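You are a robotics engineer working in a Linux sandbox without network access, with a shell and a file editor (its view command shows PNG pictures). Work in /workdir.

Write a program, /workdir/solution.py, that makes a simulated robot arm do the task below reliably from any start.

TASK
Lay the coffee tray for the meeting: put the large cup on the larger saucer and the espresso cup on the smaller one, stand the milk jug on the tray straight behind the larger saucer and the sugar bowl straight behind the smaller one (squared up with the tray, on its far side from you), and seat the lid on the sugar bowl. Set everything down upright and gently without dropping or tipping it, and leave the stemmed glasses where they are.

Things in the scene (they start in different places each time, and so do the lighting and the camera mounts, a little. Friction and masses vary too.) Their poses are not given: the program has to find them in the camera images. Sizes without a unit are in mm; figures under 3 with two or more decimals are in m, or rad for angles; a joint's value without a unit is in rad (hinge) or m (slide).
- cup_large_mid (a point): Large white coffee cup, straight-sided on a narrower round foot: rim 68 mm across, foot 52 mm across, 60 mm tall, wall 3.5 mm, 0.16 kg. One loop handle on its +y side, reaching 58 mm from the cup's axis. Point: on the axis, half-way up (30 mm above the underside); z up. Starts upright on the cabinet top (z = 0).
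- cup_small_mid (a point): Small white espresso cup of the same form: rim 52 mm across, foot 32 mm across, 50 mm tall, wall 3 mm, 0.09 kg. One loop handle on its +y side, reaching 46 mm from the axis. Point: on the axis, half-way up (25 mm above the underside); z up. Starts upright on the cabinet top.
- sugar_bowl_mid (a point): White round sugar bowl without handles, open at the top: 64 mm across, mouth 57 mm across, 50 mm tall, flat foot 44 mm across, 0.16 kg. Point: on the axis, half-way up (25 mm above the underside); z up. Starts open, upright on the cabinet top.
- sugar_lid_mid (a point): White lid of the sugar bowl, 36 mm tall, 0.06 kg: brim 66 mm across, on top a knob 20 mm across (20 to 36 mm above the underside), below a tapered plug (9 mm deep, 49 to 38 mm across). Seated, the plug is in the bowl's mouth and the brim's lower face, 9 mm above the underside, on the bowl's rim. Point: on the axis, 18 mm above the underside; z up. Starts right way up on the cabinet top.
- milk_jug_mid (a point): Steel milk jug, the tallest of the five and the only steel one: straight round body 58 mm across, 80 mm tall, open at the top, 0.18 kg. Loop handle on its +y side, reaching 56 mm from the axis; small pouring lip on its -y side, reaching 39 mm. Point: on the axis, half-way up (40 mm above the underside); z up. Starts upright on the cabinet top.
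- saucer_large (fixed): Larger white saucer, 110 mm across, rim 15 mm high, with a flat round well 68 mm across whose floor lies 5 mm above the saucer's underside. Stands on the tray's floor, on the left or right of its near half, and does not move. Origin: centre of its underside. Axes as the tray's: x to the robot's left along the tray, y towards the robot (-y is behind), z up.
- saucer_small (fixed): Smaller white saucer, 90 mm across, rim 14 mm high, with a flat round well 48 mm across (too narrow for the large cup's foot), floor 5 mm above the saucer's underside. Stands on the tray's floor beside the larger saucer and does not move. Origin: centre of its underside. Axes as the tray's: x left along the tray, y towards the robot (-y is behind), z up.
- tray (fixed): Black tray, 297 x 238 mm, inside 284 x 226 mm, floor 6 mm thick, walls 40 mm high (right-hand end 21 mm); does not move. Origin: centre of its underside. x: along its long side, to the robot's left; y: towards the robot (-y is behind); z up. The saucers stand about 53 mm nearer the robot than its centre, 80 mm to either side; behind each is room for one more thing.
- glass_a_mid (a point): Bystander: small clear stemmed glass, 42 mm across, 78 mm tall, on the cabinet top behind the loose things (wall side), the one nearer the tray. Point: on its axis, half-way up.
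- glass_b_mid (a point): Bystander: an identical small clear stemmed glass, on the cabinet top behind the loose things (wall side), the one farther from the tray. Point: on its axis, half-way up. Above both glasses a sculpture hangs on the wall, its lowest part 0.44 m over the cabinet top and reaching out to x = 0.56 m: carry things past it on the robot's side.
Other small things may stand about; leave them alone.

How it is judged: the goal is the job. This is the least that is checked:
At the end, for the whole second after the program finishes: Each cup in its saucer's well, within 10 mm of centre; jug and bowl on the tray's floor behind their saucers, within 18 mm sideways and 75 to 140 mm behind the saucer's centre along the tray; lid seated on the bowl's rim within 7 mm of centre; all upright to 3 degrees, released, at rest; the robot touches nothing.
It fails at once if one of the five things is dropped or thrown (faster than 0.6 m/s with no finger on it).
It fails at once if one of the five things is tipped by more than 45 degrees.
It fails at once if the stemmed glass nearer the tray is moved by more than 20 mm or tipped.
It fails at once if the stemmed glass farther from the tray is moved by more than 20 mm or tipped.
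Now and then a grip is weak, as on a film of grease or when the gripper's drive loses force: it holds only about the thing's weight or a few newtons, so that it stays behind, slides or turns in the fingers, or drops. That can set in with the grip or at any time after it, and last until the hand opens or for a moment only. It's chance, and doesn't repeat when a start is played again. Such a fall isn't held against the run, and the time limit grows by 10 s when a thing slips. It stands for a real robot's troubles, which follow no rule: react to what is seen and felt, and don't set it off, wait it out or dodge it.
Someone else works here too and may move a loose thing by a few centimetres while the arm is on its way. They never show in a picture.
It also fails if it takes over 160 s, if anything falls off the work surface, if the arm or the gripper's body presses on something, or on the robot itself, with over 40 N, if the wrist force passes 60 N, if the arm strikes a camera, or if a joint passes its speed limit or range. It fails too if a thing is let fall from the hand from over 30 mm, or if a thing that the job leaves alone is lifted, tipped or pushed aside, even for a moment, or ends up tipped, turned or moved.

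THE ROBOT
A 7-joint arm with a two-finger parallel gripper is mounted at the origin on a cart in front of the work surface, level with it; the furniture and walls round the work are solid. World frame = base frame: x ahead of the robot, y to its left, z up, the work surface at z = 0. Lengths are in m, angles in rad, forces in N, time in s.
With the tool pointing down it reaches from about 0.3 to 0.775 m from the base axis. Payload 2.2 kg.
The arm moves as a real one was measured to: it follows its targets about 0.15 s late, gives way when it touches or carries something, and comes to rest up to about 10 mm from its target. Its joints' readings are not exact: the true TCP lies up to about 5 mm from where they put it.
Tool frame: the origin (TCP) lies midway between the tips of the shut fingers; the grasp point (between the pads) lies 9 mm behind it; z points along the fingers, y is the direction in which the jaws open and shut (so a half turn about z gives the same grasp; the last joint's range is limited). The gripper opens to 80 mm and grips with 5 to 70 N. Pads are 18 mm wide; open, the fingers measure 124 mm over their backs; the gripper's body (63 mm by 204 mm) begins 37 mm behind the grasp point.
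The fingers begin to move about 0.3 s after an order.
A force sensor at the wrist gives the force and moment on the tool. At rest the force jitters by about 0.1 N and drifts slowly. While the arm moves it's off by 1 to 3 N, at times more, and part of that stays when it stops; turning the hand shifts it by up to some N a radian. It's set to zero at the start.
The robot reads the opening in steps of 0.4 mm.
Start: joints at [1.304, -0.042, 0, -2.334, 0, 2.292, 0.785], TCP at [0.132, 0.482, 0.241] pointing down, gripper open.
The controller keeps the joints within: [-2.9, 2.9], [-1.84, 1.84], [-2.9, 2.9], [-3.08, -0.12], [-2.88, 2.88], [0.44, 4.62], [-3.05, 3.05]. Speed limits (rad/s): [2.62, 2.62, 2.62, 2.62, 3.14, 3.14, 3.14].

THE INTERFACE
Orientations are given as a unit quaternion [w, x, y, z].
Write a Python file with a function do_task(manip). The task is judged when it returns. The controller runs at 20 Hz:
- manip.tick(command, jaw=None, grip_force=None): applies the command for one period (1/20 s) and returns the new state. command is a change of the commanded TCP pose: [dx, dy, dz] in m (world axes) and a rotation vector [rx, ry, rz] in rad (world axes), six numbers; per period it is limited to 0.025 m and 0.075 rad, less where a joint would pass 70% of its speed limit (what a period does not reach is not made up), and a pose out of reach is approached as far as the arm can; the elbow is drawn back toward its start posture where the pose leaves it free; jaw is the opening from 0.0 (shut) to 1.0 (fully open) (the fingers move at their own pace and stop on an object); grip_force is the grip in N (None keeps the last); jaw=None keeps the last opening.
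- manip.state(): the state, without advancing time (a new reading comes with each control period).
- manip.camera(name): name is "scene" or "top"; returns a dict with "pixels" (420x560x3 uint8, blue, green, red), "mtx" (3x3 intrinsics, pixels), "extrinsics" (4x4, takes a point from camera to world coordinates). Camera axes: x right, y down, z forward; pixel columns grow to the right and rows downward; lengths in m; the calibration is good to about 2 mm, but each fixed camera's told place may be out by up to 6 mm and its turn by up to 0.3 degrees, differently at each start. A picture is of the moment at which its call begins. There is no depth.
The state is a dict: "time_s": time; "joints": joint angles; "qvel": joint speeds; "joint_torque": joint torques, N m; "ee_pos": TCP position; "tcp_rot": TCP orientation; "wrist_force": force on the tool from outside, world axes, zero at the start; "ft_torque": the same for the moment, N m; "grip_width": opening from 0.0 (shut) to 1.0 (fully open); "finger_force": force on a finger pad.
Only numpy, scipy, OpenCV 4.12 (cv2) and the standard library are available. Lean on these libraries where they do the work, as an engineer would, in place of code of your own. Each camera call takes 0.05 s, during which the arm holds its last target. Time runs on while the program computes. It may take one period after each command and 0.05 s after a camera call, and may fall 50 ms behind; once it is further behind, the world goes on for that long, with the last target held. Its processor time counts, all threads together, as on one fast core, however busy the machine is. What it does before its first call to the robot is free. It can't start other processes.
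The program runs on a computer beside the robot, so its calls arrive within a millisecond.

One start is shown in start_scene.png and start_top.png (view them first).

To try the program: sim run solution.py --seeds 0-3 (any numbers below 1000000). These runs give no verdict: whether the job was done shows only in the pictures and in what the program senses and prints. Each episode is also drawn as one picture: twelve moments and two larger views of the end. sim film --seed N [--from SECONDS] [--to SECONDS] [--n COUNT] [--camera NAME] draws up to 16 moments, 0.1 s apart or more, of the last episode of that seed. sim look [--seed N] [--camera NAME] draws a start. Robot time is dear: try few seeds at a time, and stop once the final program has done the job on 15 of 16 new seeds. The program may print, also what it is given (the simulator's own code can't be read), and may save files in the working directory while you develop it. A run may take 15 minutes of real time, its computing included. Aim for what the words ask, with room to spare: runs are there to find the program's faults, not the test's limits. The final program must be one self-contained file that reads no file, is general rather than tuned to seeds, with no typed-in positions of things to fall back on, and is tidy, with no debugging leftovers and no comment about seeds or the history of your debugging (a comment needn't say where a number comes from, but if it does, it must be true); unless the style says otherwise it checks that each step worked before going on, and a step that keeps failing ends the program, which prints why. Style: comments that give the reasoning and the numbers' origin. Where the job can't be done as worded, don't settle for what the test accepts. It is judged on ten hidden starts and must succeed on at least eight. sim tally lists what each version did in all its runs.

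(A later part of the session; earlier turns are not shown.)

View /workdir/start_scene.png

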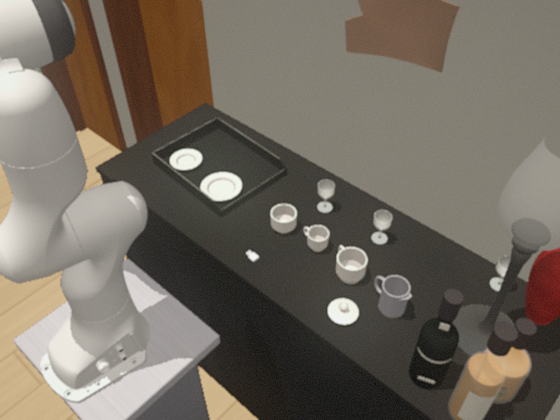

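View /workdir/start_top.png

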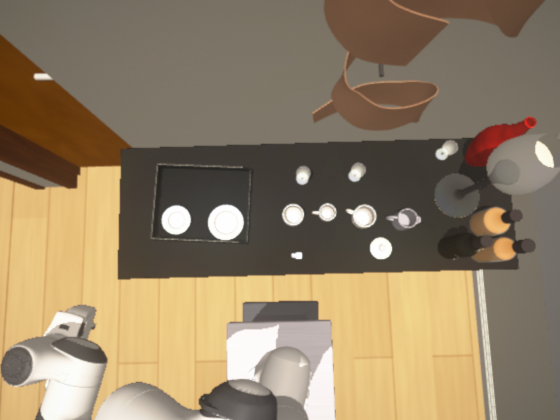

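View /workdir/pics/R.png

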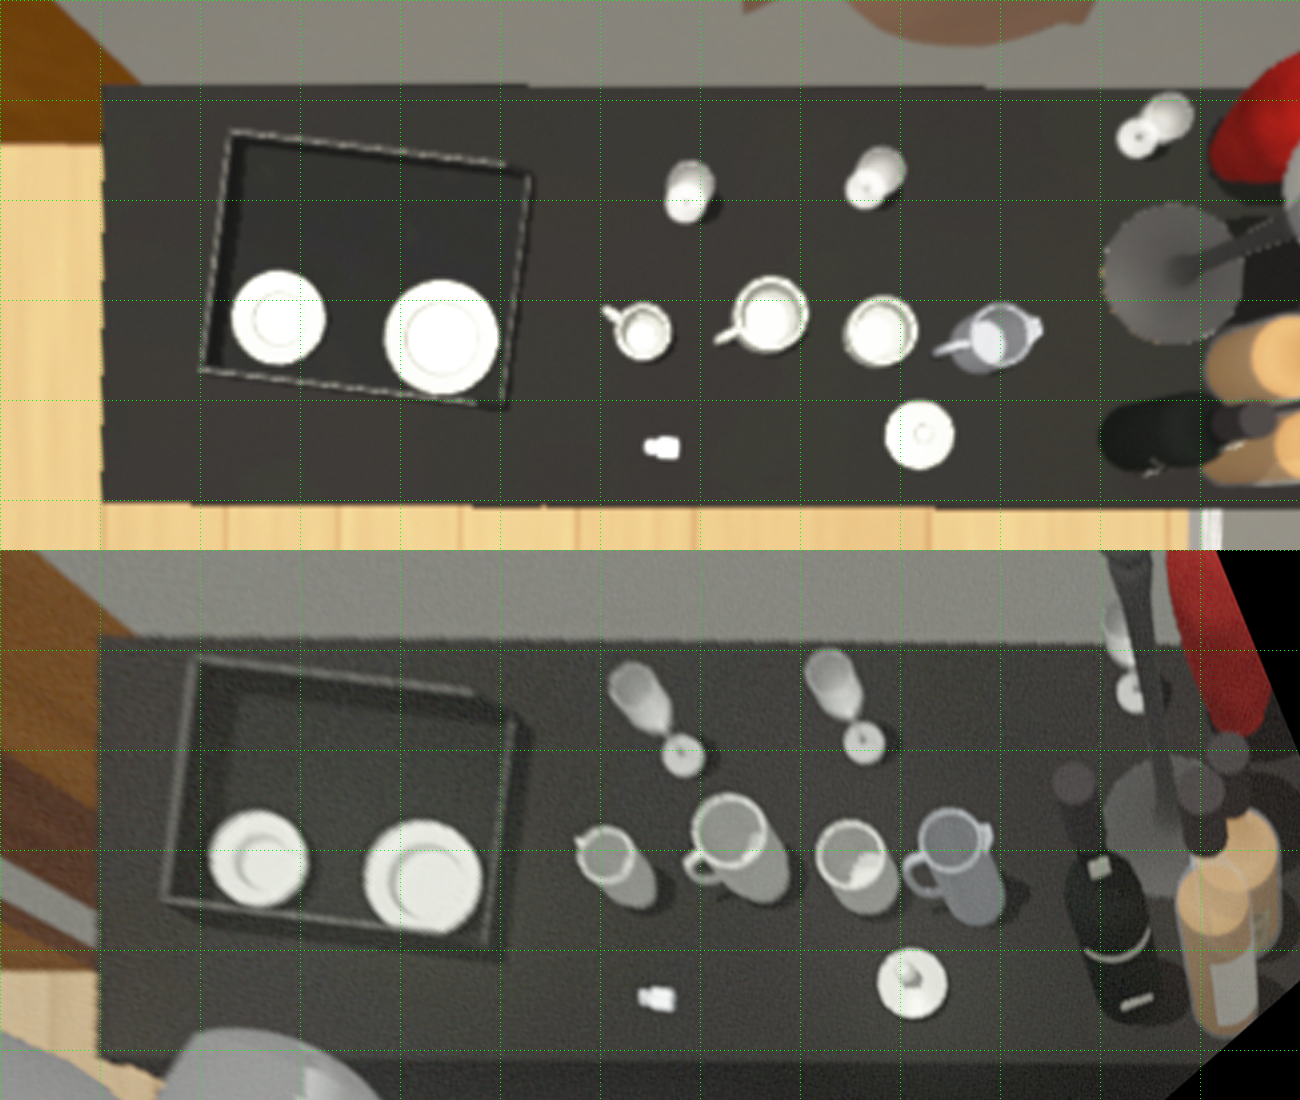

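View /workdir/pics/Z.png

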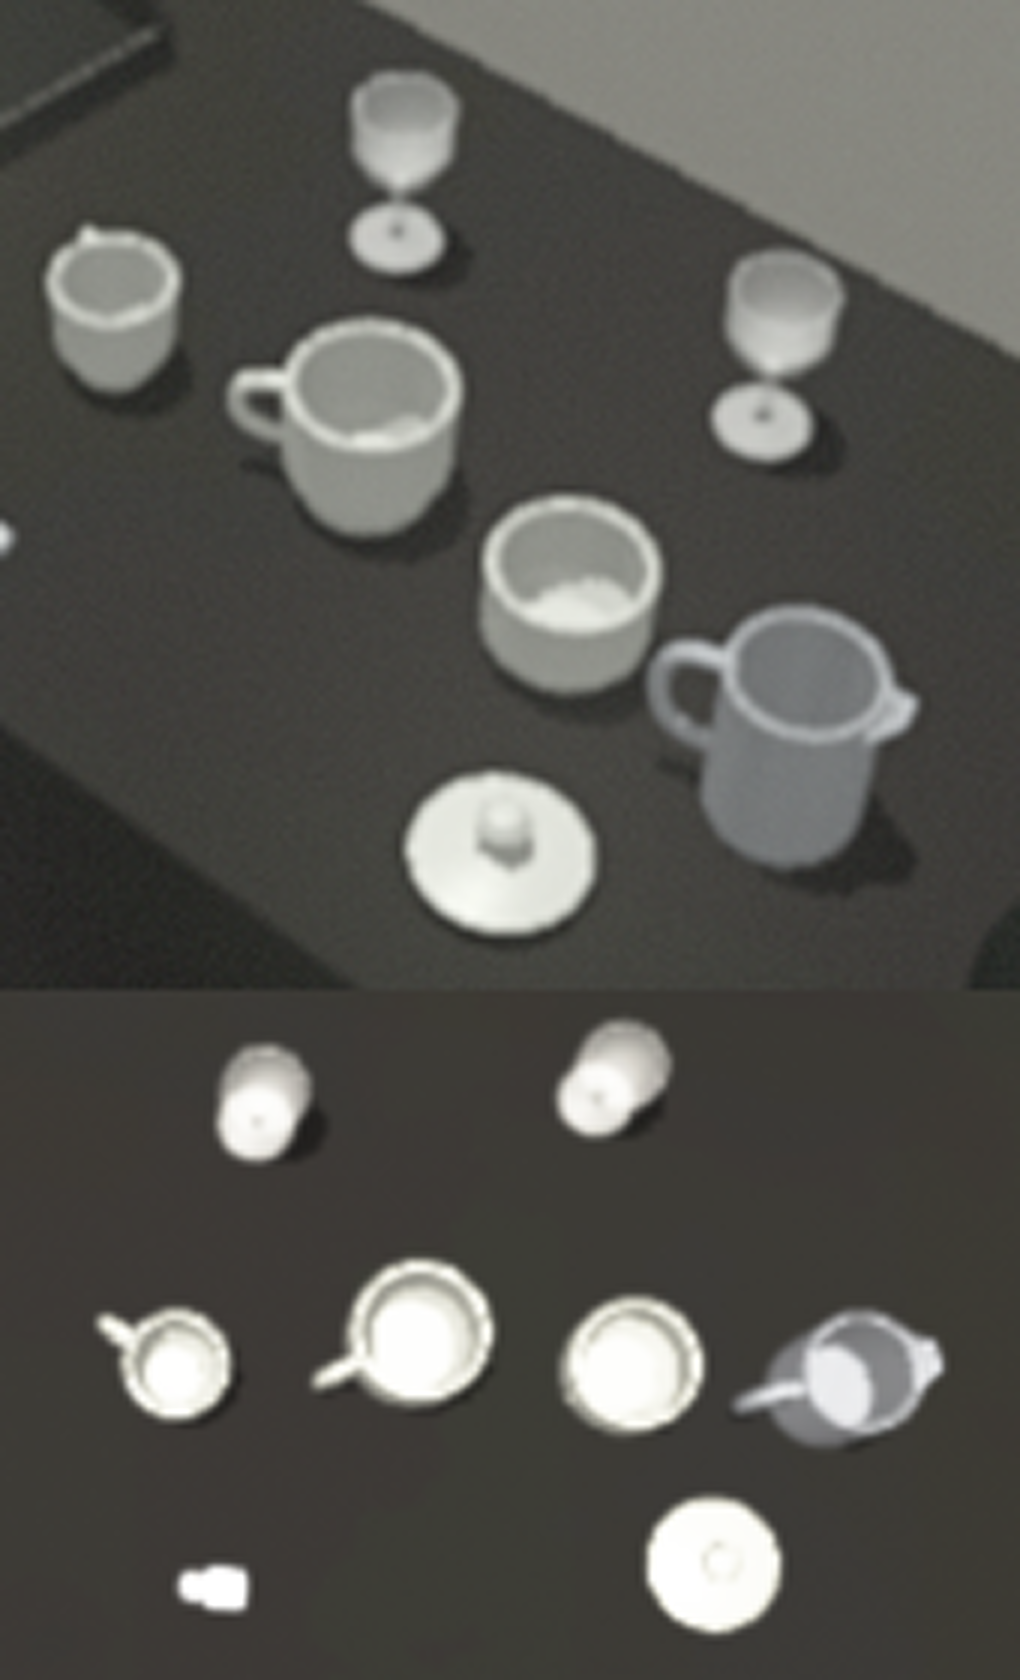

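```bash
cd /workdir; cat > dev/exp1.py <<'E'
import numpy as np, pickle
from scipy.spatial.transform import Rotation as R
def do_task(manip):
    s=manip.state(); log=[]; shots=[]
    rot=lambda s:R.from_quat(s['tcp_rot'],scalar_first=True)
    st=dict(p=np.array(s['ee_pos']),r=rot(s))
    def tick(p,r,**k):
        d=np.r_[p-st['p'],(r*st['r'].inv()).as_rotvec()]
        s=manip.tick(d,**k); st['p']=p; st['r']=r; log.append((p,r.as_quat(),s)); return s
    def down(yaw): return R.from_euler('z',yaw)*R.from_matrix([[0,1,0],[1,0,0],[0,0,-1]])
    def move(p,r,T,hold=20,**k):
        p=np.array(p,float);p0=st['p'];r0=st['r'];rv=(r*r0.inv()).as_rotvec();n=int(T*20)
        for i in range(1,n+1):
            u=i/n;u=u**3*(10-15*u+6*u*u); tick(p0+u*(p-p0),R.from_rotvec(rv*u)*r0,**k)
        for i in range(hold): s=tick(p,r)
        print(round(s['time_s'],2),p,np.round((s['ee_pos']-p)*1e3,1),np.round((rot(s)*r.inv()).as_rotvec()*57.3,2),np.round(s['wrist_force'],2),np.round(s['joints'],2))
    def shot(): shots.append((manip.state(),manip.camera('scene'),manip.camera('top')))
    shot()
    move([.42,.25,.2],down(0),2)
    move([.44,0.03,.12],down(0),1.5);shot()
    move([.44,0.03,.12],down(0),.1,hold=30,jaw=0,grip_force=20);shot()
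    move([.38,0.03,.04],down(0),1);shot()
    move([.38,0.03,.04],down(.9),1.5);shot()
    move([.38,0.03,.04],down(.9),.1,hold=30,jaw=.5);shot()
    move([.38,0.03,.04],down(-.6),2,jaw=0);shot()
    move([.38,0.03,.015],down(-.6),1)
    f0=manip.state()['wrist_force'][2]
    p=st['p'].copy()
    for i in range(80):
        p=p-[0,0,.0005];s=tick(p,st['r'])
        if s['wrist_force'][2]-f0>6:break
    for i in range(10): s=tick(p,st['r'])
    print('touch',p,s['ee_pos'],s['wrist_force']);shot()
    move([.38,0.03,.12],down(0),1.2)
    for d in ([.002,0,0],[.002,0,0],[.002,0,0],[0,.002,0],[0,.002,0],[0,.002,0],[-.004,-.004,0],[-.004,-.004,0]):
        move(st['p']+d,down(0),.1,hold=12)
    move([.47,-0.2,.13],down(0),1.5,jaw=1);shot()
    move([.47,-0.2,.13],down(.6),1);shot()
    move([.47,-0.2,.13],down(-.6),1.5);shot()
    move([.47,0.3,.13],down(0),2.5);shot()
    pickle.dump((log,shots),open('/workdir/data/exp1.pkl','wb'))
E
sim run dev/exp1.py --seeds 1; ls . pics; python3 -c "import matplotlib"
```

```text
seed 1: ran (40.4 s)
  peaks (forces smoothed over 0.04 s; joint_speed as a share of its limit): {'wrist_N': 7.97, 'joint_speed': 0.45}
  printed:
    3.1 [0.42 0.25 0.2 ] [-3.8 -2.8  1.2] [-0.92  0.04 -0.55] [0.17 0.72 0.12] [ 0.79 -0.01 -0.25 -2.42 -0.02  2.4  -0.22]
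    5.6 [0.44 0.03 0.12] [-2.7  0.9  1. ] [-0.36  0.89 -0.49] [0.36 0.56 0.09] [ 0.31  0.06 -0.24 -2.59  0.02  2.64 -0.72]
    7.3 [0.44 0.03 0.12] [-2.7  1.5  0.6] [-0.    0.92 -0.58] [ 0.35  0.4  -0.16] [ 0.21  0.06 -0.14 -2.59  0.02  2.64 -0.72]
    9.4 [0.38 0.03 0.04] [-1.7  1.1  0.1] [-0.31  0.95 -0.52] [ 0.47  0.48 -0.06] [ 0.15  0.21 -0.05 -2.75  0.04  2.95 -0.72]
    12.0 [0.38 0.03 0.04] [-1.5  1.2  0.4] [-0.13  0.85 -0.74] [ 1.24  2.07 -0.32] [-0.04  0.21  0.09 -2.75 -0.11  2.95 -1.51]
    13.7 [0.38 0.03 0.04] [-1.6  0.8  0.2] [-0.16  0.9  -0.51] [0.86 2.54 0.01] [-0.01  0.21  0.07 -2.75 -0.09  2.95 -1.53]
    16.8 [0.38 0.03 0.04] [-1.4  1.2  1.1] [0.26 0.68 0.2 ] [-0.83 -0.39 -0.11] [ 0.27  0.21 -0.15 -2.75  0.2   2.95 -0.25]
    18.9 [0.38  0.03  0.015] [-3.7  0.4  2.4] [0.04 0.79 0.22] [-0.65 -0.45  0.31] [ 0.17  0.3  -0.05 -2.74  0.15  3.02 -0.22]
    touch [0.38  0.03  0.006] [0.37888336 0.03069375 0.01527974] [-3.10945061e+00  6.61499413e-04  7.28156855e+00]
    22.6 [0.38 0.03 0.12] [ 4.   2.4 -3.3] [ 0.25 -0.65 -1.03] [0.39 0.62 0.15] [ 0.06 -0.06  0.03 -2.78  0.01  2.74 -0.69]
    23.3 [0.382 0.03  0.12 ] [ 2.   2.4 -3.3] [ 0.25 -0.65 -1.02] [ 0.47  0.63 -0.11] [ 0.06 -0.06  0.03 -2.78  0.01  2.74 -0.69]
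    24.0 [0.384 0.03  0.12 ] [ 0.6  2.4 -2.9] [ 0.26 -0.72 -1.03] [0.49 0.76 0.14] [ 0.06 -0.06  0.03 -2.78  0.01  2.74 -0.69]
    24.7 [0.386 0.03  0.12 ] [ 0.4  2.6 -1.8] [ 0.28 -0.92 -1.03] [0.35 0.61 0.09] [ 0.06 -0.06  0.03 -2.78  0.01  2.74 -0.69]
    25.4 [0.386 0.032 0.12 ] [ 0.4  0.9 -1.8] [ 0.28 -0.91 -0.98] [0.49 0.5  0.16] [ 0.06 -0.06  0.03 -2.78  0.01  2.74 -0.69]
    26.1 [0.386 0.034 0.12 ] [ 0.3  0.9 -1.7] [ 0.28 -0.92 -0.69] [ 0.44  0.42 -0.01] [ 0.06 -0.06  0.03 -2.78  0.01  2.74 -0.69]
    26.8 [0.386 0.036 0.12 ] [ 0.3  0.7 -1.7] [ 0.29 -0.94 -0.42] [0.27 0.17 0.11] [ 0.07 -0.06  0.03 -2.78  0.01  2.74 -0.69]
    27.5 [0.382 0.032 0.12 ] [ 3.6  2.  -2.1] [ 0.29 -0.77 -0.83] [0.3 0.4 0. ] [ 0.07 -0.06  0.02 -2.78  0.01  2.74 -0.69]
    28.2 [0.378 0.028 0.12 ] [ 3.9  2.5 -4.5] [ 0.28 -0.35 -1.1 ] [0.59 0.69 0.08] [ 0.07 -0.06  0.01 -2.79  0.01  2.74 -0.7 ]
    30.7 [ 0.47 -0.2   0.13] [-0.3  1.6 -0.2] [-0.75 -0.88 -0.58] [ 0.53  0.8  -0.06] [-0.26  0.2  -0.14 -2.38  0.04  2.59 -1.2 ]
    32.8 [ 0.47 -0.2   0.13] [ 0.7  3.3 -0.7] [-0.01 -1.12 -1.26] [0.84 1.76 0.26] [-0.37  0.2  -0.03 -2.38  0.03  2.59 -1.78]
    35.4 [ 0.47 -0.2   0.13] [-0.5  0.2 -0.2] [-0.74 -0.87  0.84] [-0.75 -0.24  0.1 ] [-0.3   0.2  -0.1  -2.38  0.02  2.59 -0.62]
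    39.0 [0.47 0.3  0.13] [-0.2 -0.8 -0.2] [ 0.52 -1.01  0.13] [0.57 0.66 0.36] [ 0.39  0.31  0.18 -2.21 -0.1   2.53 -0.15]
seed 1 drawn, picture: /workdir/pics/film_13_1.png
1 run
.:
data
dev
pics
start_scene.png
start_top.png

pics:
R.png
S.png
T.png
Z.png
film_13_1.png
Traceback (most recent call last):
  File "<string>", line 1, in <module>
    import matplotlib
ModuleNotFoundError: No module named 'matplotlib'
```

```bash
cd /workdir; cat > dev/z2.py <<'E'
import pickle,cv2,numpy as np
log,shots=pickle.load(open('data/exp1.pkl','rb'))
def proj(c,P):
    T=np.linalg.inv(c['extrinsics']);p=c['mtx']@(T[:3,:3]@P+T[:3,3]);return p[:2]/p[2]
for k,n in ((1,'A'),(2,'B')):
  o=[]
  for sh in shots[1:]:
    c=sh[k];u,v=proj(c,sh[0]['ee_pos']).round().astype(int)
    im=cv2.copyMakeBorder(c['pixels'],100,100,100,100,0)[v+100-70:v+100+40,u+100-55:u+100+55]
    im=cv2.resize(im,None,fx=4,fy=4,interpolation=cv2.INTER_CUBIC);cv2.circle(im,(222,282),2,(0,0,255),-1);o.append(im)
  o+=[o[0]*0]*(12-len(o))
  cv2.imwrite(f'pics/{n}.png',np.vstack([np.hstack(o[i:i+4]) for i in (0,4,8)]))
for p,q,s in log:
    t=s['time_s']
    if 3<t<7.2 or 18.8<t<21: print(round(t,2),np.round(p*1e3,1),np.round(s['ee_pos']*1e3,1),np.round(s['wrist_force'],2),round(s['grip_width']*80,1),round(s['finger_force'],1))
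E
python3 dev/z2.py
```

View /workdir/pics/A.png

View /workdir/pics/B.png

View /workdir/pics/film_13_1.png

```text
3.05 [420. 250. 200.] [416.2 247.2 201.2] [ 0.38  0.61 -0.04] 80.0 0.0
3.1 [420. 250. 200.] [416.2 247.2 201.2] [0.17 0.72 0.12] 80.0 0.0
3.15 [420.  249.9 200. ] [416.2 247.2 201.2] [0.49 0.61 0.02] 80.0 0.0
3.2 [420.1 249.4 199.8] [416.2 247.1 201.2] [ 0.51  0.82 -0.05] 80.0 0.0
3.25 [420.2 248.1 199.3] [416.2 247.2 201.3] [ 0.63  0.81 -0.17] 80.0 0.0
3.3 [420.4 245.8 198.5] [416.3 247.  201.3] [-0.02  0.51 -0.  ] 80.0 0.0
3.35 [420.7 242.2 197.2] [416.6 246.6 201.2] [-0.08  0.47  0.17] 80.0 0.0
3.4 [421.2 237.3 195.4] [417.1 245.5 201. ] [0.23 0.97 0.51] 80.0 0.0
3.45 [421.7 230.9 193.1] [417.9 243.6 200.5] [0.2  1.7  0.71] 80.0 0.0
3.5 [422.4 223.2 190.3] [418.7 240.2 199.3] [0.19 1.66 0.11] 80.0 0.0
3.55 [423.3 214.1 187. ] [419.6 235.4 197.4] [0.34 1.8  0.04] 80.0 0.0
3.6 [424.2 203.8 183.2] [420.4 229.1 194.8] [ 0.44  1.32 -0.62] 80.0 0.0
3.65 [425.2 192.4 179.1] [421.3 221.5 191.5] [ 0.45  1.56 -0.73] 80.0 0.0
3.7 [426.3 180.2 174.6] [422.3 212.4 187.6] [ 0.22  1.08 -0.5 ] 80.0 0.0
3.75 [427.5 167.2 169.9] [423.4 201.9 183.4] [1.77 1.55 0.06] 80.0 0.0
3.8 [428.8 153.7 165. ] [424.7 190.  178.9] [1.35 1.01 0.14] 80.0 0.0
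3.85 [430. 140. 160.] [425.9 177.1 174.2] [ 0.99  1.52 -0.84] 80.0 0.0
3.9 [431.2 126.3 155. ] [427.1 163.4 169.5] [-0.33  0.96 -0.55] 80.0 0.0
3.95 [432.5 112.8 150.1] [428.2 149.3 164.9] [-0.74  0.17 -2.03] 80.0 0.0
4.0 [433.7  99.8 145.4] [429.2 135.2 160.2] [ 0.23  0.76 -0.69] 80.0 0.0
4.05 [434.8  87.6 140.9] [430.1 121.1 155.6] [0.61 1.12 0.18] 80.0 0.0
4.1 [435.8  76.2 136.8] [430.9 107.5 151. ] [ 0.01  0.22 -0.29] 80.0 0.0
4.15 [436.7  65.9 133. ] [431.6  94.6 146.6] [ 0.88 -0.41  0.28] 80.0 0.0
4.2 [437.6  56.8 129.7] [432.3  82.5 142.5] [ 0.28 -0.5  -0.12] 80.0 0.0
4.25 [438.3  49.1 126.9] [433.   71.6 138.6] [ 0.48 -1.04 -0.64] 80.0 0.0
4.3 [438.8  42.7 124.6] [433.6  61.8 135. ] [ 1.02 -0.17 -0.33] 80.0 0.0
4.35 [439.3  37.8 122.8] [434.3  53.2 131.8] [ 0.79 -0.45  0.42] 80.0 0.0
4.4 [439.6  34.2 121.5] [435.   46.1 129. ] [ 0.32 -0.17  0.63] 80.0 0.0
4.45 [439.8  31.9 120.7] [435.7  40.3 126.6] [ 0.23 -0.29  0.17] 80.0 0.0
4.5 [439.9  30.6 120.2] [436.3  35.7 124.7] [0.74 0.24 0.37] 80.0 0.0
4.55 [440.   30.1 120. ] [436.6  32.3 123.2] [ 1.15 -0.    0.08] 80.0 0.0
4.6 [440.  30. 120.] [436.9  30.  122.2] [ 0.99 -0.31 -0.05] 80.0 0.0
4.65 [440.  30. 120.] [437.1  28.8 121.7] [ 0.73 -0.49  0.02] 80.0 0.0
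4.7 [440.  30. 120.] [437.2  28.7 121.5] [ 0.35 -0.06 -0.25] 80.0 0.0
4.75 [440.  30. 120.] [437.3  29.2 121.5] [0.7  0.68 0.16] 80.0 0.0
4.8 [440.  30. 120.] [437.3  29.9 121.5] [0.69 0.84 0.27] 80.0 0.0
4.85 [440.  30. 120.] [437.3  30.5 121.5] [0.82 0.78 0.1 ] 80.0 0.0
4.9 [440.  30. 120.] [437.3  30.8 121.4] [0.39 0.6  0.32] 80.0 0.0
4.95 [440.  30. 120.] [437.3  31.  121.4] [0.56 0.37 0.1 ] 80.0 0.0
5.0 [440.  30. 120.] [437.3  30.9 121.4] [0.35 0.23 0.17] 80.0 0.0
5.05 [440.  30. 120.] [437.3  30.7 121.3] [0.36 0.44 0.11] 80.0 0.0
5.1 [440.  30. 120.] [437.3  30.6 121.3] [ 0.46  0.71 -0.25] 80.0 0.0
5.15 [440.  30. 120.] [437.3  30.6 121.3] [0.52 0.44 0.32] 80.0 0.0
5.2 [440.  30. 120.] [437.3  30.6 121.2] [0.53 0.56 0.01] 80.0 0.0
5.25 [440.  30. 120.] [437.3  30.6 121.2] [ 0.32  0.46 -0.1 ] 80.0 0.0
5.3 [440.  30. 120.] [437.3  30.7 121.2] [0.6  0.38 0.02] 80.0 0.0
5.35 [440.  30. 120.] [437.3  30.8 121.2] [ 0.52  0.47 -0.04] 80.0 0.0
5.4 [440.  30. 120.] [437.3  30.8 121.1] [0.46 0.34 0.11] 80.0 0.0
5.45 [440.  30. 120.] [437.3  30.8 121.1] [ 0.44  0.4  -0.  ] 80.0 0.0
5.5 [440.  30. 120.] [437.3  30.9 121.1] [0.57 0.34 0.07] 80.0 0.0
5.55 [440.  30. 120.] [437.3  30.9 121.1] [0.47 0.5  0.17] 80.0 0.0
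5.6 [440.  30. 120.] [437.3  30.9 121. ] [0.36 0.56 0.09] 80.0 0.0
5.75 [440.  30. 120.] [437.3  30.9 121. ] [0.56 0.7  0.04] 80.0 0.0
5.8 [440.  30. 120.] [437.3  30.9 121. ] [0.46 0.5  0.19] 80.0 0.0
5.85 [440.  30. 120.] [437.3  30.9 121. ] [0.46 0.54 0.13] 80.0 0.0
5.9 [440.  30. 120.] [437.3  31.  120.9] [0.47 0.54 0.18] 80.0 0.0
5.95 [440.  30. 120.] [437.3  31.  120.9] [ 0.28  0.61 -0.08] 80.0 0.0
6.0 [440.  30. 120.] [437.3  31.  120.9] [0.02 0.26 0.19] 80.0 0.0
6.05 [440.  30. 120.] [437.3  31.1 120.9] [0.45 0.67 0.12] 77.8 0.0
6.1 [440.  30. 120.] [437.3  31.1 120.9] [0.26 0.57 0.35] 73.8 0.0
6.15 [440.  30. 120.] [437.3  31.1 120.9] [0.35 0.52 0.14] 69.1 0.0
6.2 [440.  30. 120.] [437.3  31.1 120.9] [0.39 0.67 0.21] 64.4 0.0
6.25 [440.  30. 120.] [437.3  31.1 120.8] [0.39 0.64 0.2 ] 59.3 0.0
6.3 [440.  30. 120.] [437.3  31.1 120.8] [ 0.5   0.39 -0.  ] 54.6 0.0
6.35 [440.  30. 120.] [437.3  31.2 120.8] [ 0.38  0.3  -0.19] 49.5 0.0
6.4 [440.  30. 120.] [437.3  31.2 120.8] [0.3  0.41 0.21] 44.7 0.0
6.45 [440.  30. 120.] [437.3  31.2 120.8] [0.36 0.4  0.07] 39.6 0.0
6.5 [440.  30. 120.] [437.3  31.2 120.8] [0.35 0.44 0.11] 34.6 0.0
6.55 [440.  30. 120.] [437.3  31.3 120.8] [0.5  0.56 0.05] 29.8 0.0
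6.6 [440.  30. 120.] [437.3  31.3 120.7] [0.53 0.65 0.04] 24.7 0.0
6.65 [440.  30. 120.] [437.3  31.3 120.7] [0.3  0.57 0.07] 19.6 0.0
6.7 [440.  30. 120.] [437.3  31.3 120.7] [0.35 0.4  0.06] 14.9 0.0
6.75 [440.  30. 120.] [437.3  31.3 120.7] [0.49 0.63 0.14] 9.8 0.0
6.8 [440.  30. 120.] [437.3  31.3 120.7] [ 0.34  0.58 -0.24] 4.7 0.0
6.85 [440.  30. 120.] [437.3  31.4 120.7] [0.45 0.55 0.15] 1.8 0.0
6.9 [440.  30. 120.] [437.3  31.4 120.7] [ 0.34  0.51 -0.02] 0.7 0.0
6.95 [440.  30. 120.] [437.3  31.4 120.7] [ 0.46  0.64 -0.03] 0.4 0.0
7.0 [440.  30. 120.] [437.3  31.4 120.7] [0.42 0.58 0.04] 0.4 0.0
7.05 [440.  30. 120.] [437.3  31.4 120.7] [ 0.57  0.33 -0.15] 0.4 0.0
7.1 [440.  30. 120.] [437.3  31.4 120.6] [ 0.46  0.4  -0.04] 0.4 0.0
7.15 [440.  30. 120.] [437.3  31.5 120.6] [0.5  0.48 0.19] 0.4 0.0
18.85 [380.  30.  15.] [376.3  30.4  17.4] [-0.45 -0.25  0.23] 0.4 0.0
18.9 [380.  30.  15.] [376.3  30.4  17.4] [-0.65 -0.45  0.31] 0.4 0.0
18.95 [380.   30.   14.5] [376.3  30.4  17.4] [-0.46 -0.31 -0.13] 0.4 0.0
19.0 [380.  30.  14.] [376.3  30.4  17.4] [-0.66 -0.4  -0.01] 0.4 0.0
19.05 [380.   30.   13.5] [376.3  30.4  17.4] [-0.59 -0.13  0.07] 0.4 0.0
19.1 [380.  30.  13.] [376.3  30.4  17.4] [-0.65 -0.15  0.09] 0.4 0.0
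19.15 [380.   30.   12.5] [376.3  30.4  17.2] [-0.66 -0.6  -0.07] 0.4 0.0
19.2 [380.  30.  12.] [376.2  30.4  17. ] [-0.8  -0.46  0.3 ] 0.4 0.0
19.25 [380.   30.   11.5] [376.2  30.4  16.7] [-0.86 -0.5   1.95] 0.4 0.0
19.3 [380.  30.  11.] [376.4  30.4  16.5] [-1.25 -0.39  1.82] 0.4 0.0
19.35 [380.   30.   10.5] [376.6  30.4  16.4] [-1.34 -0.11  2.21] 0.4 0.0
19.4 [380.  30.  10.] [376.8  30.5  16.3] [-1.17 -0.35  2.66] 0.4 0.0
19.45 [380.   30.    9.5] [377.   30.5  16.2] [-1.48 -0.62  3.31] 0.4 0.0
19.5 [380.  30.   9.] [377.1  30.5  16.1] [-1.84 -0.11  3.85] 0.4 0.0
19.55 [380.   30.    8.5] [377.3  30.5  16. ] [-1.75 -0.1   3.99] 0.4 0.0
19.6 [380.  30.   8.] [377.5  30.5  16. ] [-1.92 -0.24  4.74] 0.4 0.0
19.65 [380.   30.    7.5] [377.7  30.5  15.8] [-2.08 -0.18  5.06] 0.4 0.0
19.7 [380.  30.   7.] [377.9  30.6  15.8] [-2.29 -0.38  5.64] 0.4 0.0
19.75 [380.   30.    6.5] [378.   30.6  15.7] [-2.63 -0.27  6.2 ] 0.4 0.0
19.8 [380.  30.   6.] [378.2  30.6  15.6] [-2.25 -0.38  6.5 ] 0.4 0.0
19.85 [380.  30.   6.] [378.4  30.6  15.5] [-2.72 -0.09  7.04] 0.4 0.0
19.9 [380.  30.   6.] [378.6  30.6  15.4] [-3.01  0.01  7.24] 0.4 0.0
19.95 [380.  30.   6.] [378.7  30.6  15.3] [-2.77  0.03  7.33] 0.4 0.0
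20.0 [380.  30.   6.] [378.8  30.7  15.3] [-2.53  0.15  7.13] 0.4 0.0
20.05 [380.  30.   6.] [378.9  30.6  15.3] [-3.15  0.04  7.53] 0.4 0.0
20.1 [380.  30.   6.] [378.8  30.7  15.3] [-2.97 -0.05  7.16] 0.4 0.0
20.15 [380.  30.   6.] [378.9  30.7  15.3] [-3.19 -0.2   7.39] 0.4 0.0
20.2 [380.  30.   6.] [378.9  30.7  15.3] [-3.1   0.07  7.88] 0.4 0.0
20.25 [380.  30.   6.] [378.9  30.7  15.3] [-2.99 -0.15  7.69] 0.4 0.0
20.3 [380.  30.   6.] [378.9  30.7  15.3] [-3.11  0.    7.28] 0.4 0.0
20.45 [380.   30.    6.1] [378.9  30.7  15.3] [-2.93  0.1   7.49] 0.4 0.0
20.5 [380.   30.    6.6] [378.9  30.7  15.3] [-3.13  0.03  7.64] 0.4 0.0
20.55 [380.   30.    7.8] [378.9  30.7  15.3] [-2.84 -0.26  7.15] 0.4 0.0
20.6 [380.  30.  10.] [378.9  30.6  15.3] [-3.1  -0.16  7.02] 0.4 0.0
20.65 [380.   30.   13.4] [378.9  30.5  15.3] [-2.43 -0.62  6.23] 0.4 0.0
20.7 [380.   30.   17.8] [379.   30.5  15.3] [-2.14 -0.83  5.62] 0.4 0.0
20.75 [380.   30.   23.4] [379.1  30.5  15.3] [-1.76 -1.12  3.47] 0.4 0.0
20.8 [380.   30.   29.9] [379.4  30.7  15.4] [-0.82 -0.96  0.11] 0.4 0.0
20.85 [380.   30.   37.4] [379.9  31.2  15.9] [-1.06 -0.61 -0.79] 0.4 0.0
20.9 [380.   30.   45.5] [381.2  31.9  17.5] [-1.2  -1.49 -1.27] 0.4 0.0
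20.95 [380.   30.   54.1] [383.   32.7  20.6] [-0.99 -0.84 -1.59] 0.4 0.0
```

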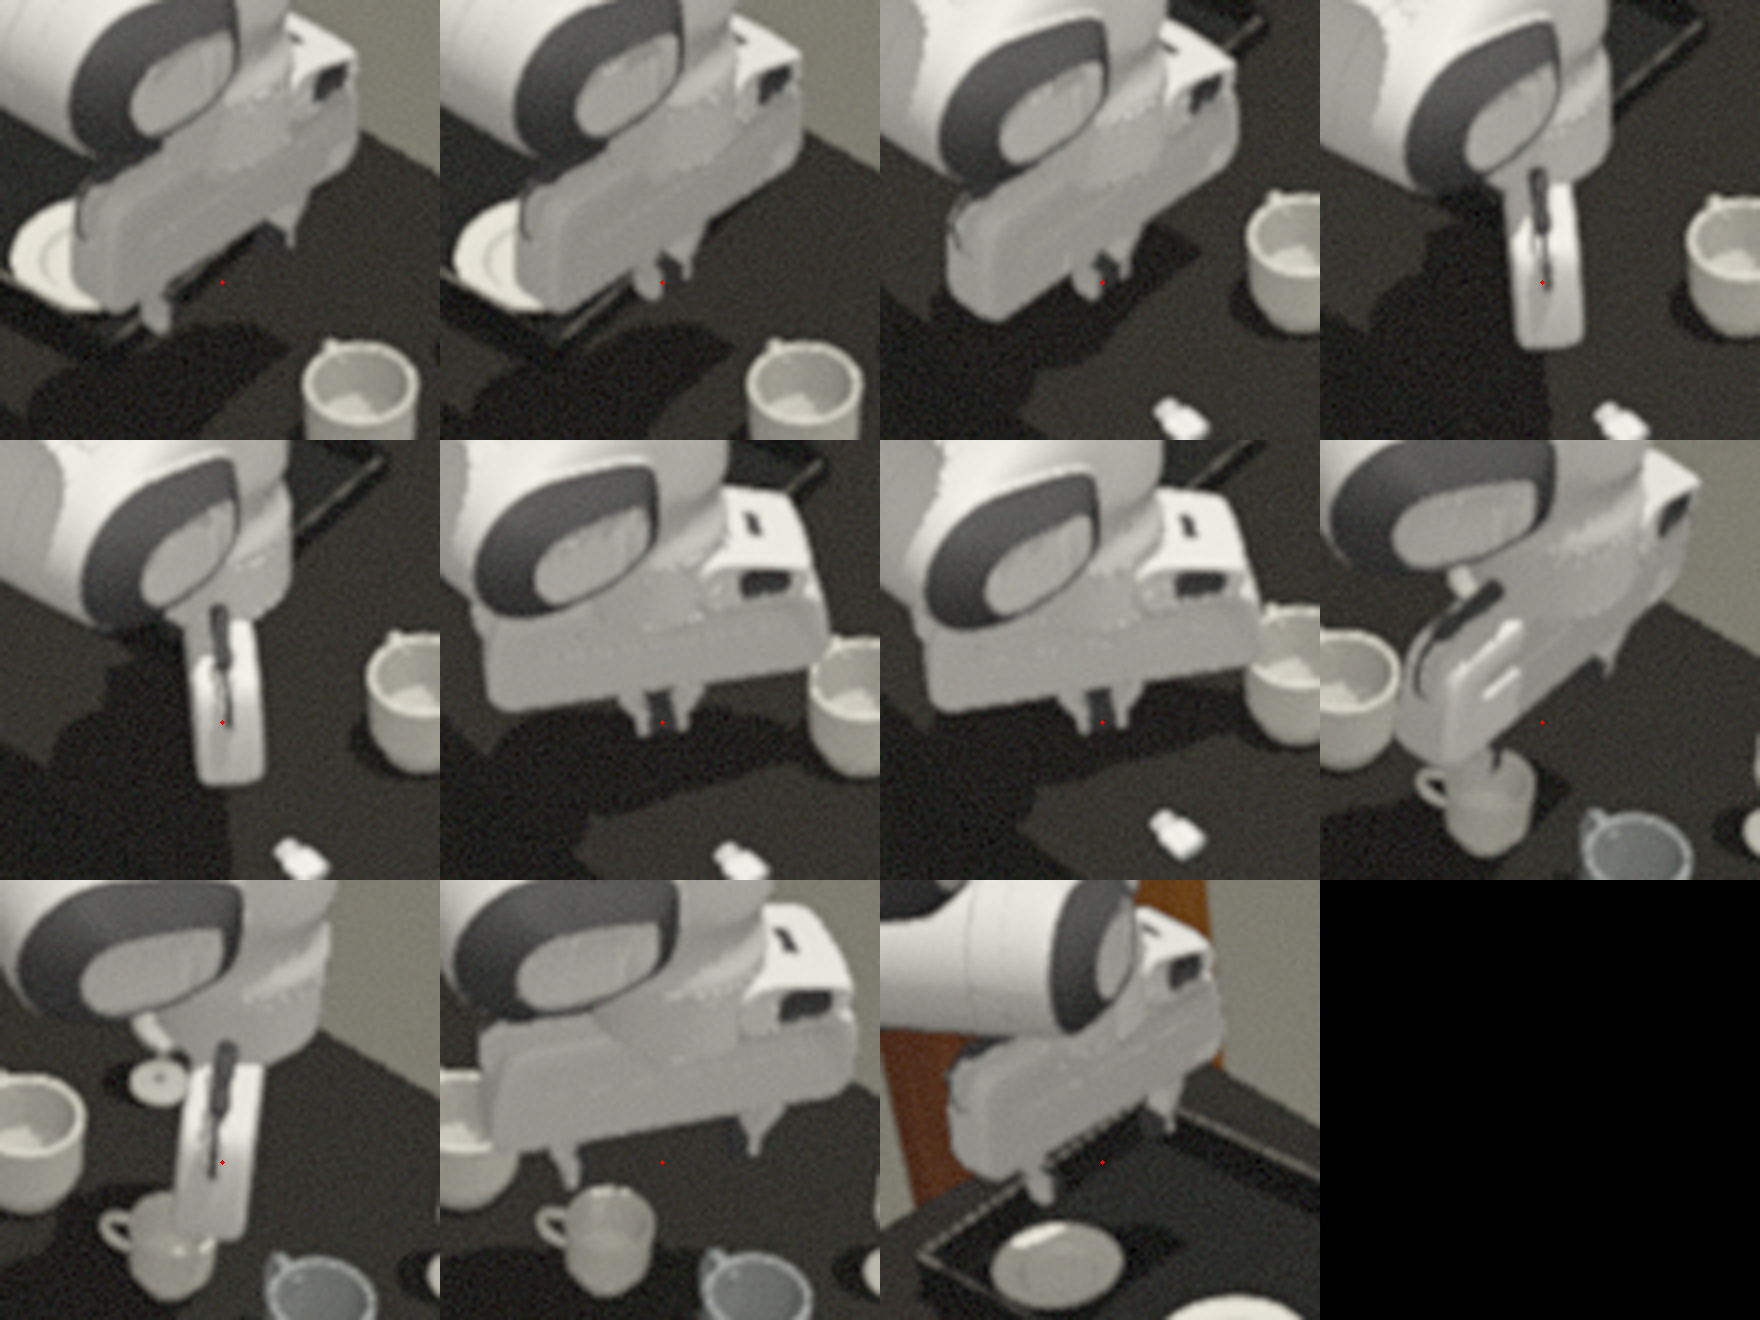

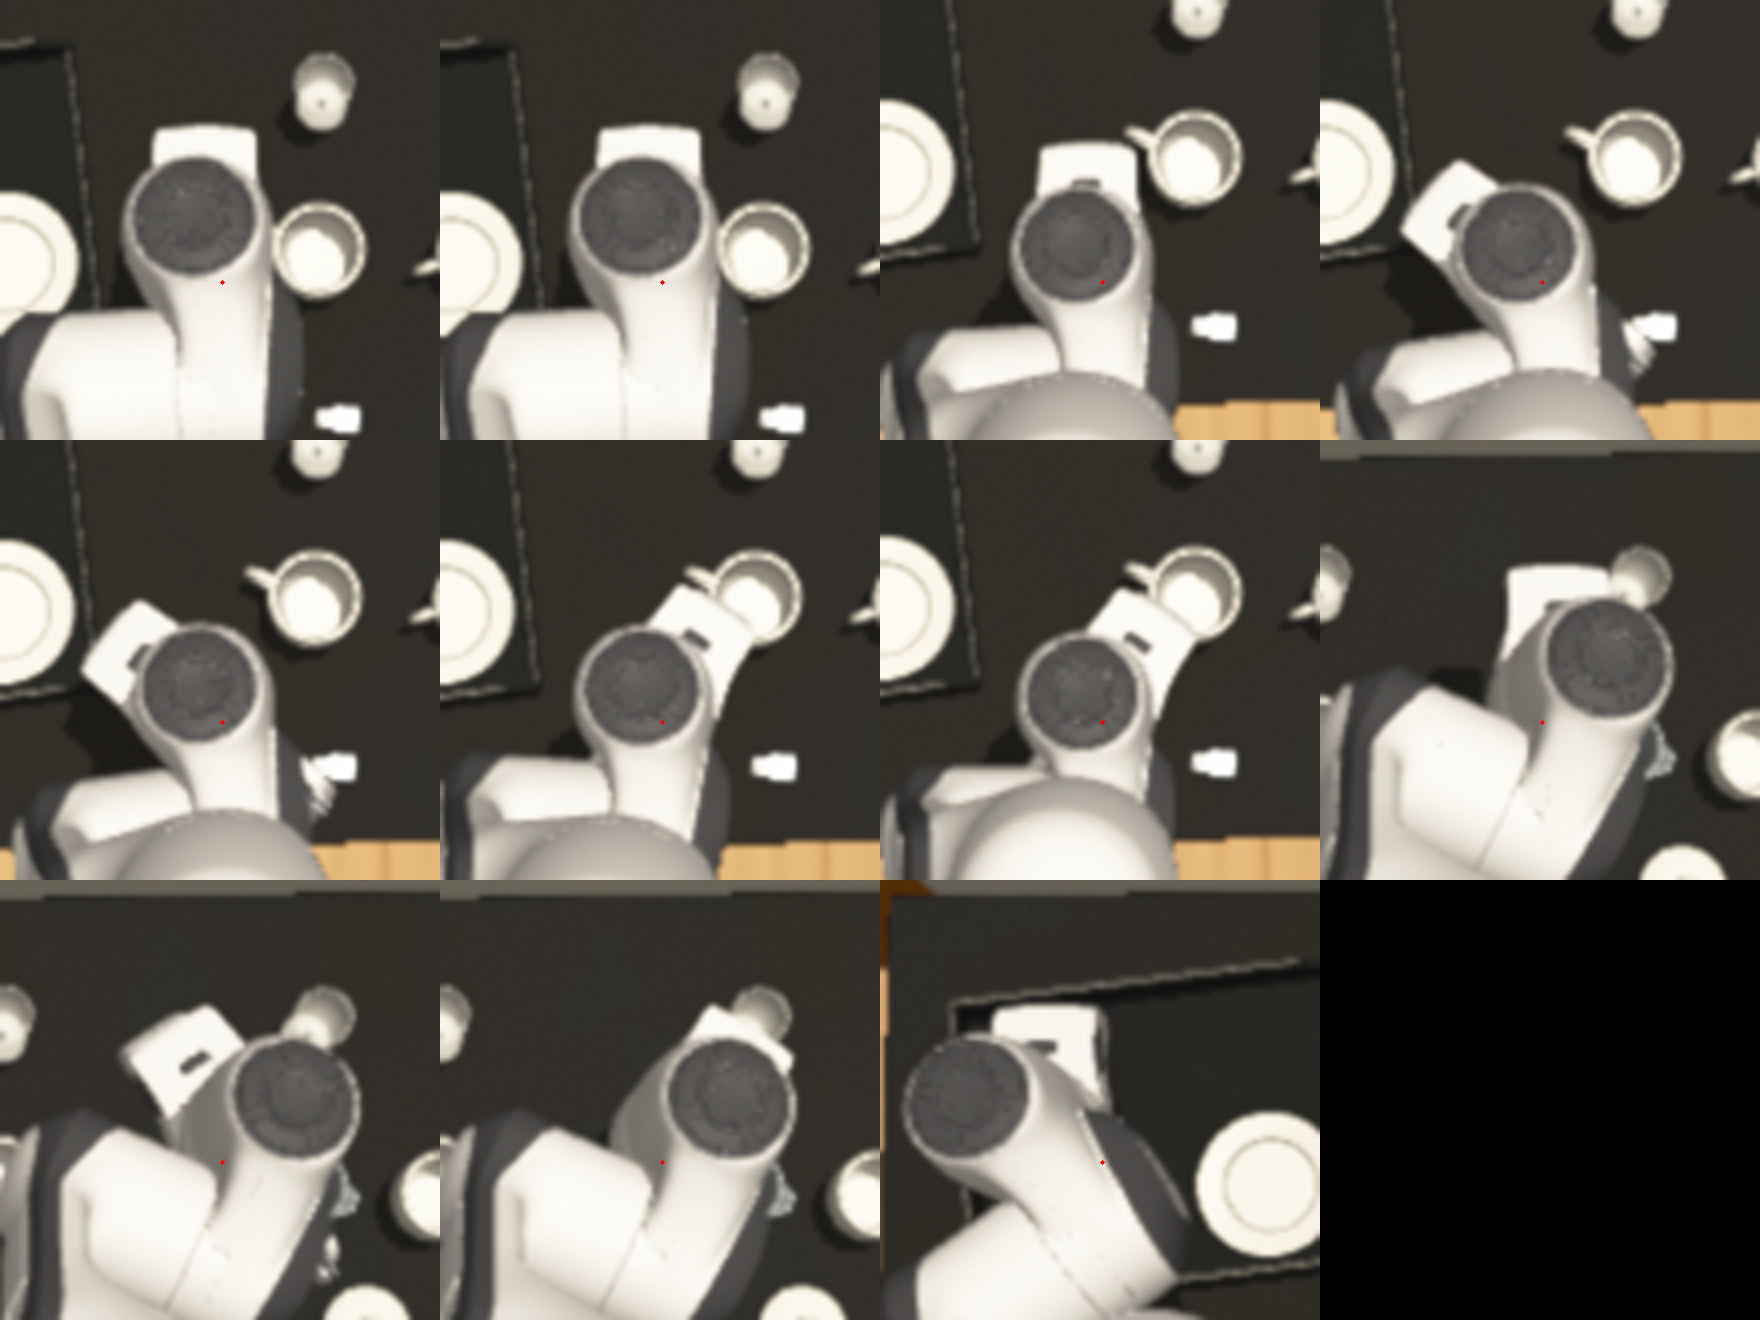

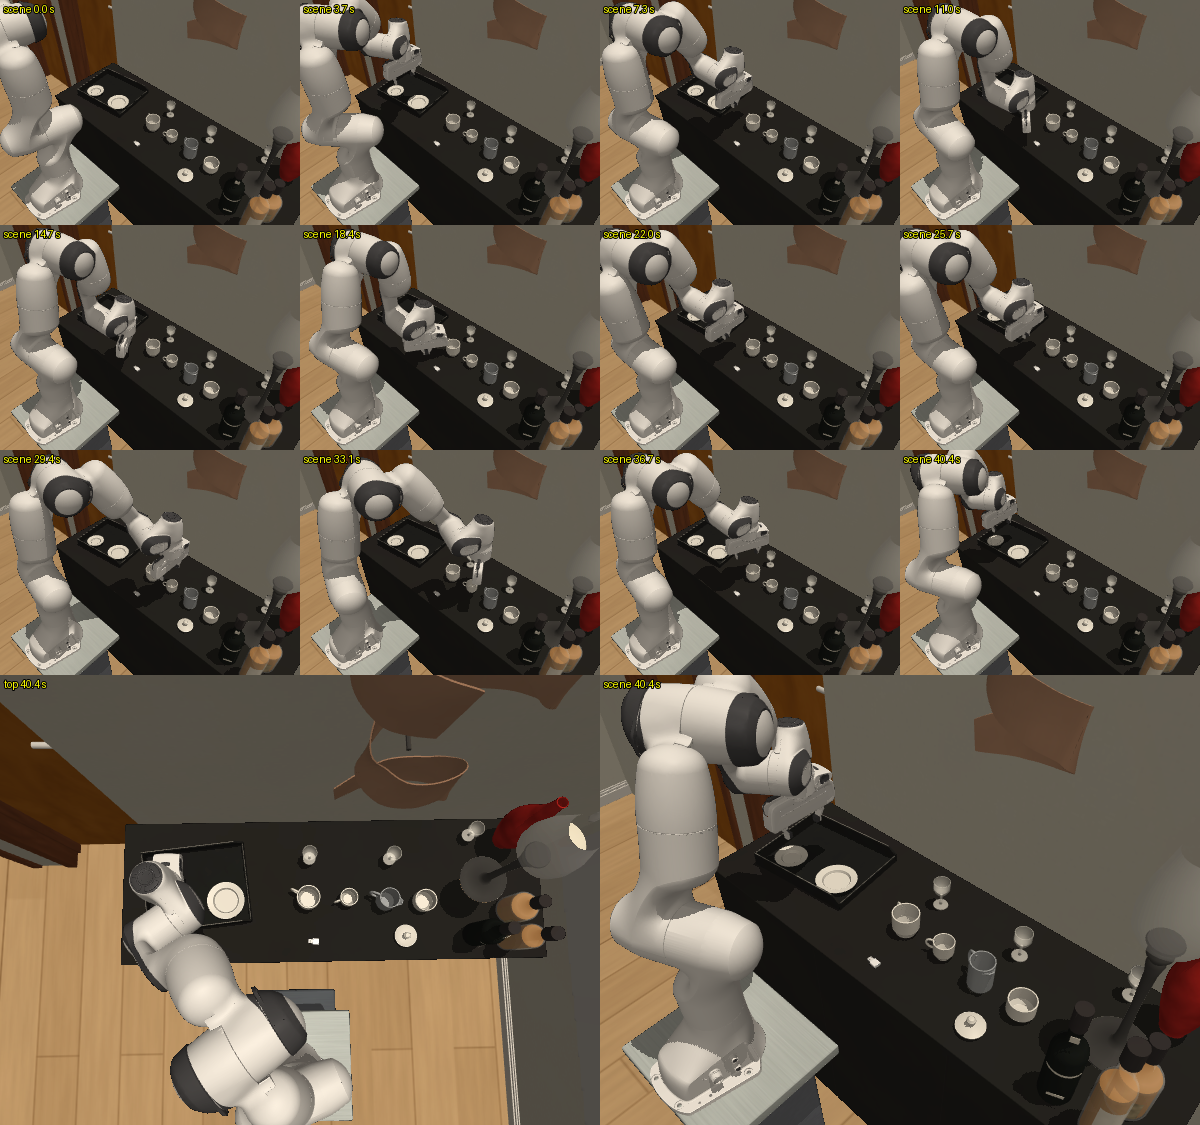

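```bash
cd /workdir; cat > dev/fr.py <<'E'
import pickle,numpy as np,sys
from scipy.spatial.transform import Rotation as R
np.set_printoptions(precision=3,suppress=True,linewidth=170)
log,shots=pickle.load(open('data/exp1.pkl','rb'))
DH=[(0,.333,0),(0,0,-1),(0,.316,1),(.0825,0,1),(-.0825,.384,-1),(0,0,1),(.088,0,1)]
def fk(q):
    T=np.eye(4);o=[]
    for (a,d,k),t in zip(DH,q):
        ca,sa=np.cos(k*np.pi/2),np.sin(k*np.pi/2);c,s=np.cos(t),np.sin(t)
        T=T@np.array([[c,-s,0,a],[s*ca,c*ca,-sa,-sa*d],[s*sa,c*sa,ca,ca*d],[0,0,0,1]]);o.append(T)
    return np.array(o)
for i in (0,200,600):
    s=log[i][2];F=fk(s['joints']);print(np.linalg.inv(F[-1])@np.r_[s['ee_pos'],1])
t=np.array([l[2]['time_s'] for l in log]);P=np.array([l[0] for l in log]);Q=R.from_quat([l[1] for l in log])
A=[];b=[];sg=np.zeros(7)
for i,(p,q,s) in enumerate(log[1:-1],1):
    F=fk(s['joints']);J=np.vstack([np.cross(F[:,:3,2],s['ee_pos']-F[:,:3,3]).T,F[:,:3,2].T])
    v=(log[i+1][2]['joints']-log[i-1][2]['joints'])/.1
    sg=np.where(abs(v)>.006,np.sign(v),sg)
    if i<10 or 19<t[i]<21: continue
    e=np.r_[P[i-3]-s['ee_pos'],(Q[i-3]*R.from_quat(s['tcp_rot'],scalar_first=True).inv()).as_rotvec()]
    W=np.r_[1,1,1,.3,.3,.3][:,None]
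    A.append(W*np.hstack([J*sg,J*v,J]));b.append(W[:,0]*e)
    if i%15==0: print(round(t[i],1),np.linalg.pinv(J)@e*1e3,sg)
A=np.vstack(A);b=np.hstack(b);x=np.linalg.lstsq(A,b,rcond=None)[0];print(x.reshape(3,7)*1e3,b.reshape(-1,6).std(0)*1e3,(b-A@x).reshape(-1,6).std(0)*1e3)
E
python3 dev/fr.py
```

```text
[-0.    -0.     0.219  1.   ]
[ 0.    -0.     0.219  1.   ]
[ 0.    -0.     0.219  1.   ]
0.9 [  3.14  -35.82    2.761 -34.78   -9.197  31.369 -21.41 ] [-1. -1. -1. -1. -1.  1. -1.]
1.6 [  6.693  19.386   3.567   9.982  -1.801  18.202 -29.435] [-1.  1. -1.  1. -1.  1. -1.]
2.4 [ -1.137  11.46   -2.04    7.586  23.334  12.815 -30.006] [-1.  1.  1.  1.  1.  1. -1.]
3.2 [ -0.793  11.495  -1.662   7.593  23.444  12.813 -29.215] [-1.  1.  1.  1.  1.  1. -1.]
3.9 [  2.253  -7.058   1.699 -15.04   16.277  35.391 -28.378] [-1.  1. -1. -1.  1.  1. -1.]
4.6 [ -2.036   6.305   4.969  -3.098  25.9    26.424 -32.073] [-1.  1.  1. -1.  1.  1. -1.]
5.4 [ -3.571   5.032   1.129  -3.026  15.859  23.859 -24.655] [-1.  1.  1. -1.  1.  1. -1.]
6.2 [ -2.881   4.118  -0.011  -3.016   7.501  23.026 -18.694] [-1.  1.  1. -1.  1.  1. -1.]
7.0 [ -2.413   3.565  -0.869  -3.045   1.26   22.532 -14.281] [-1.  1.  1. -1.  1.  1. -1.]
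7.8 [ -2.193   9.15   -0.299  -6.878   2.035  37.162 -13.231] [-1.  1.  1. -1.  1.  1. -1.]
8.6 [-20.669   2.361  18.059  -5.384  18.768  26.134 -28.803] [-1.  1.  1. -1.  1.  1. -1.]
9.4 [-15.381   2.309  12.372  -5.441  11.444  24.787 -23.554] [-1.  1.  1. -1.  1.  1. -1.]
10.2 [-14.783   1.975   6.943  -5.657 -10.539  24.704 -46.12 ] [-1.  1.  1. -1. -1.  1. -1.]
11.0 [-11.6     3.738   4.37   -4.222 -13.982  22.783 -41.804] [-1.  1.  1. -1. -1.  1. -1.]
11.7 [ -4.625   3.598  -1.245  -4.339  -7.189  22.938 -14.673] [-1.  1.  1. -1. -1.  1. -1.]
12.6 [-3.5    3.509 -0.473 -4.419 -3.965 23.032 -9.405] [ 1.  1. -1. -1.  1.  1. -1.]
13.3 [-3.998  3.045 -0.075 -4.756 -3.228 23.518 -9.755] [ 1.  1. -1. -1.  1.  1. -1.]
14.2 [-1.115  2.679 -1.631 -5.089 -2.917 23.948 -3.089] [ 1.  1. -1. -1.  1.  1. -1.]
14.9 [ 21.197   2.7   -17.331  -5.087   8.491  24.017  65.195] [ 1.  1. -1. -1.  1.  1.  1.]
15.6 [12.642  7.474 -9.763 -1.345  8.39  18.889 42.529] [ 1.  1. -1. -1.  1.  1.  1.]
16.4 [ 3.501  7.098 -2.646 -1.592 -0.241 19.2    7.355] [ 1.  1.  1. -1.  1.  1.  1.]
17.2 [ 2.993 10.562 -3.232 -1.549 -1.922 25.025  4.859] [-1.  1.  1. -1. -1.  1.  1.]
18.0 [-5.609 15.836  5.723  7.741  4.999 22.19  -1.75 ] [-1.  1.  1.  1. -1.  1.  1.]
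18.8 [-4.282 14.545  4.317  5.711  4.412 22.703 -0.573] [-1.  1.  1.  1. -1.  1.  1.]
21.1 [-15.098 -64.936   2.909 -30.23  -17.009 -51.6   -45.809] [-1. -1.  1. -1. -1. -1. -1.]
21.8 [ -2.175 -18.479  -2.932  -4.997  -7.902 -25.447 -18.914] [-1. -1.  1. -1. -1. -1. -1.]
22.6 [ -2.343 -18.493  -2.77   -4.827  -7.916 -25.425 -15.712] [-1. -1.  1. -1. -1. -1. -1.]
23.4 [ -2.651 -13.605  -3.015   1.398  -8.348 -26.827 -15.847] [-1. -1.  1. -1. -1. -1. -1.]
24.1 [ -2.952  -8.72   -3.27    6.376  -8.707 -28.156 -16.028] [-1. -1.  1.  1. -1. -1. -1.]
24.8 [ -3.1    -3.835  -3.381   9.298  -9.054 -29.536 -16.243] [-1. -1.  1.  1. -1. -1. -1.]
25.6 [ -0.963  -3.208  -0.549  10.017  -8.952 -29.628  -8.538] [ 1. -1.  1.  1. -1. -1. -1.]
26.4 [ -0.554  -2.55    0.644  10.509  -9.024 -29.814  -0.738] [ 1. -1.  1.  1. -1. -1. -1.]
27.1 [ -2.799 -13.171  -2.406  -2.387  -9.398 -24.929  -9.897] [ 1. -1. -1. -1. -1. -1. -1.]
27.8 [ -2.932 -23.74   -2.832  -8.331 -10.806 -21.944 -14.932] [ 1. -1. -1. -1. -1. -1. -1.]
28.6 [ -5.743 -18.263  -5.254  -0.622 -14.479 -25.066 -17.295] [-1. -1. -1.  1. -1. -1. -1.]
29.4 [ -3.334  31.965   8.374  36.042  26.845 -40.609 -38.449] [-1.  1. -1.  1.  1. -1. -1.]
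30.1 [-10.543   7.704   6.25   18.364  21.688 -30.27  -30.956] [-1.  1.  1.  1.  1. -1. -1.]
31.0 [ -6.555   6.663   2.435  17.499   8.116 -30.103 -21.181] [-1.  1.  1.  1.  1. -1. -1.]
31.7 [ -7.854   5.304   2.308  16.632 -14.679 -30.024 -58.629] [-1.  1.  1.  1. -1. -1. -1.]
32.4 [ -2.778   5.16   -2.948  16.306 -12.787 -29.424 -16.853] [-1.  1.  1.  1. -1. -1. -1.]
33.3 [  1.455   5.125  -5.704  16.22  -12.458 -29.236  10.348] [-1.  1.  1.  1. -1. -1.  1.]
34.0 [  7.733   5.826  -8.612  16.405   6.069 -29.592  71.713] [ 1.  1. -1.  1. -1. -1.  1.]
34.8 [ -1.437   6.007   0.754  16.381  10.861 -29.596   7.981] [ 1.  1. -1.  1. -1. -1.  1.]
35.6 [ -2.771   5.97    0.371  16.339  10.374 -29.57    3.571] [-1.  1.  1.  1. -1. -1.  1.]
36.4 [  2.361 -35.243  -9.984 -28.091 -24.547   2.37   16.999] [ 1. -1.  1. -1. -1. -1.  1.]
37.2 [ -1.867  20.41  -14.009  17.086 -32.915  -5.71   12.159] [ 1.  1.  1.  1. -1. -1.  1.]
37.9 [ 11.933  14.263 -15.074  26.082 -30.516 -36.036  22.627] [ 1.  1. -1.  1. -1. -1.  1.]
38.6 [  4.521   8.301  -2.969  19.275  -6.312 -31.255   6.851] [ 1.  1. -1.  1. -1. -1.  1.]
[[-0.892  4.236 -1.094  2.253  6.048 14.915 11.213]
 [-4.256 60.389 -3.234 41.159 66.22  96.175 36.273]
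 [ 0.47  -2.971 -2.934  1.891  1.883 -2.782 -5.358]] [2.898 2.149 2.51  3.097 4.679 7.439] [1.913 1.628 1.832 1.66  1.911 2.473]
```

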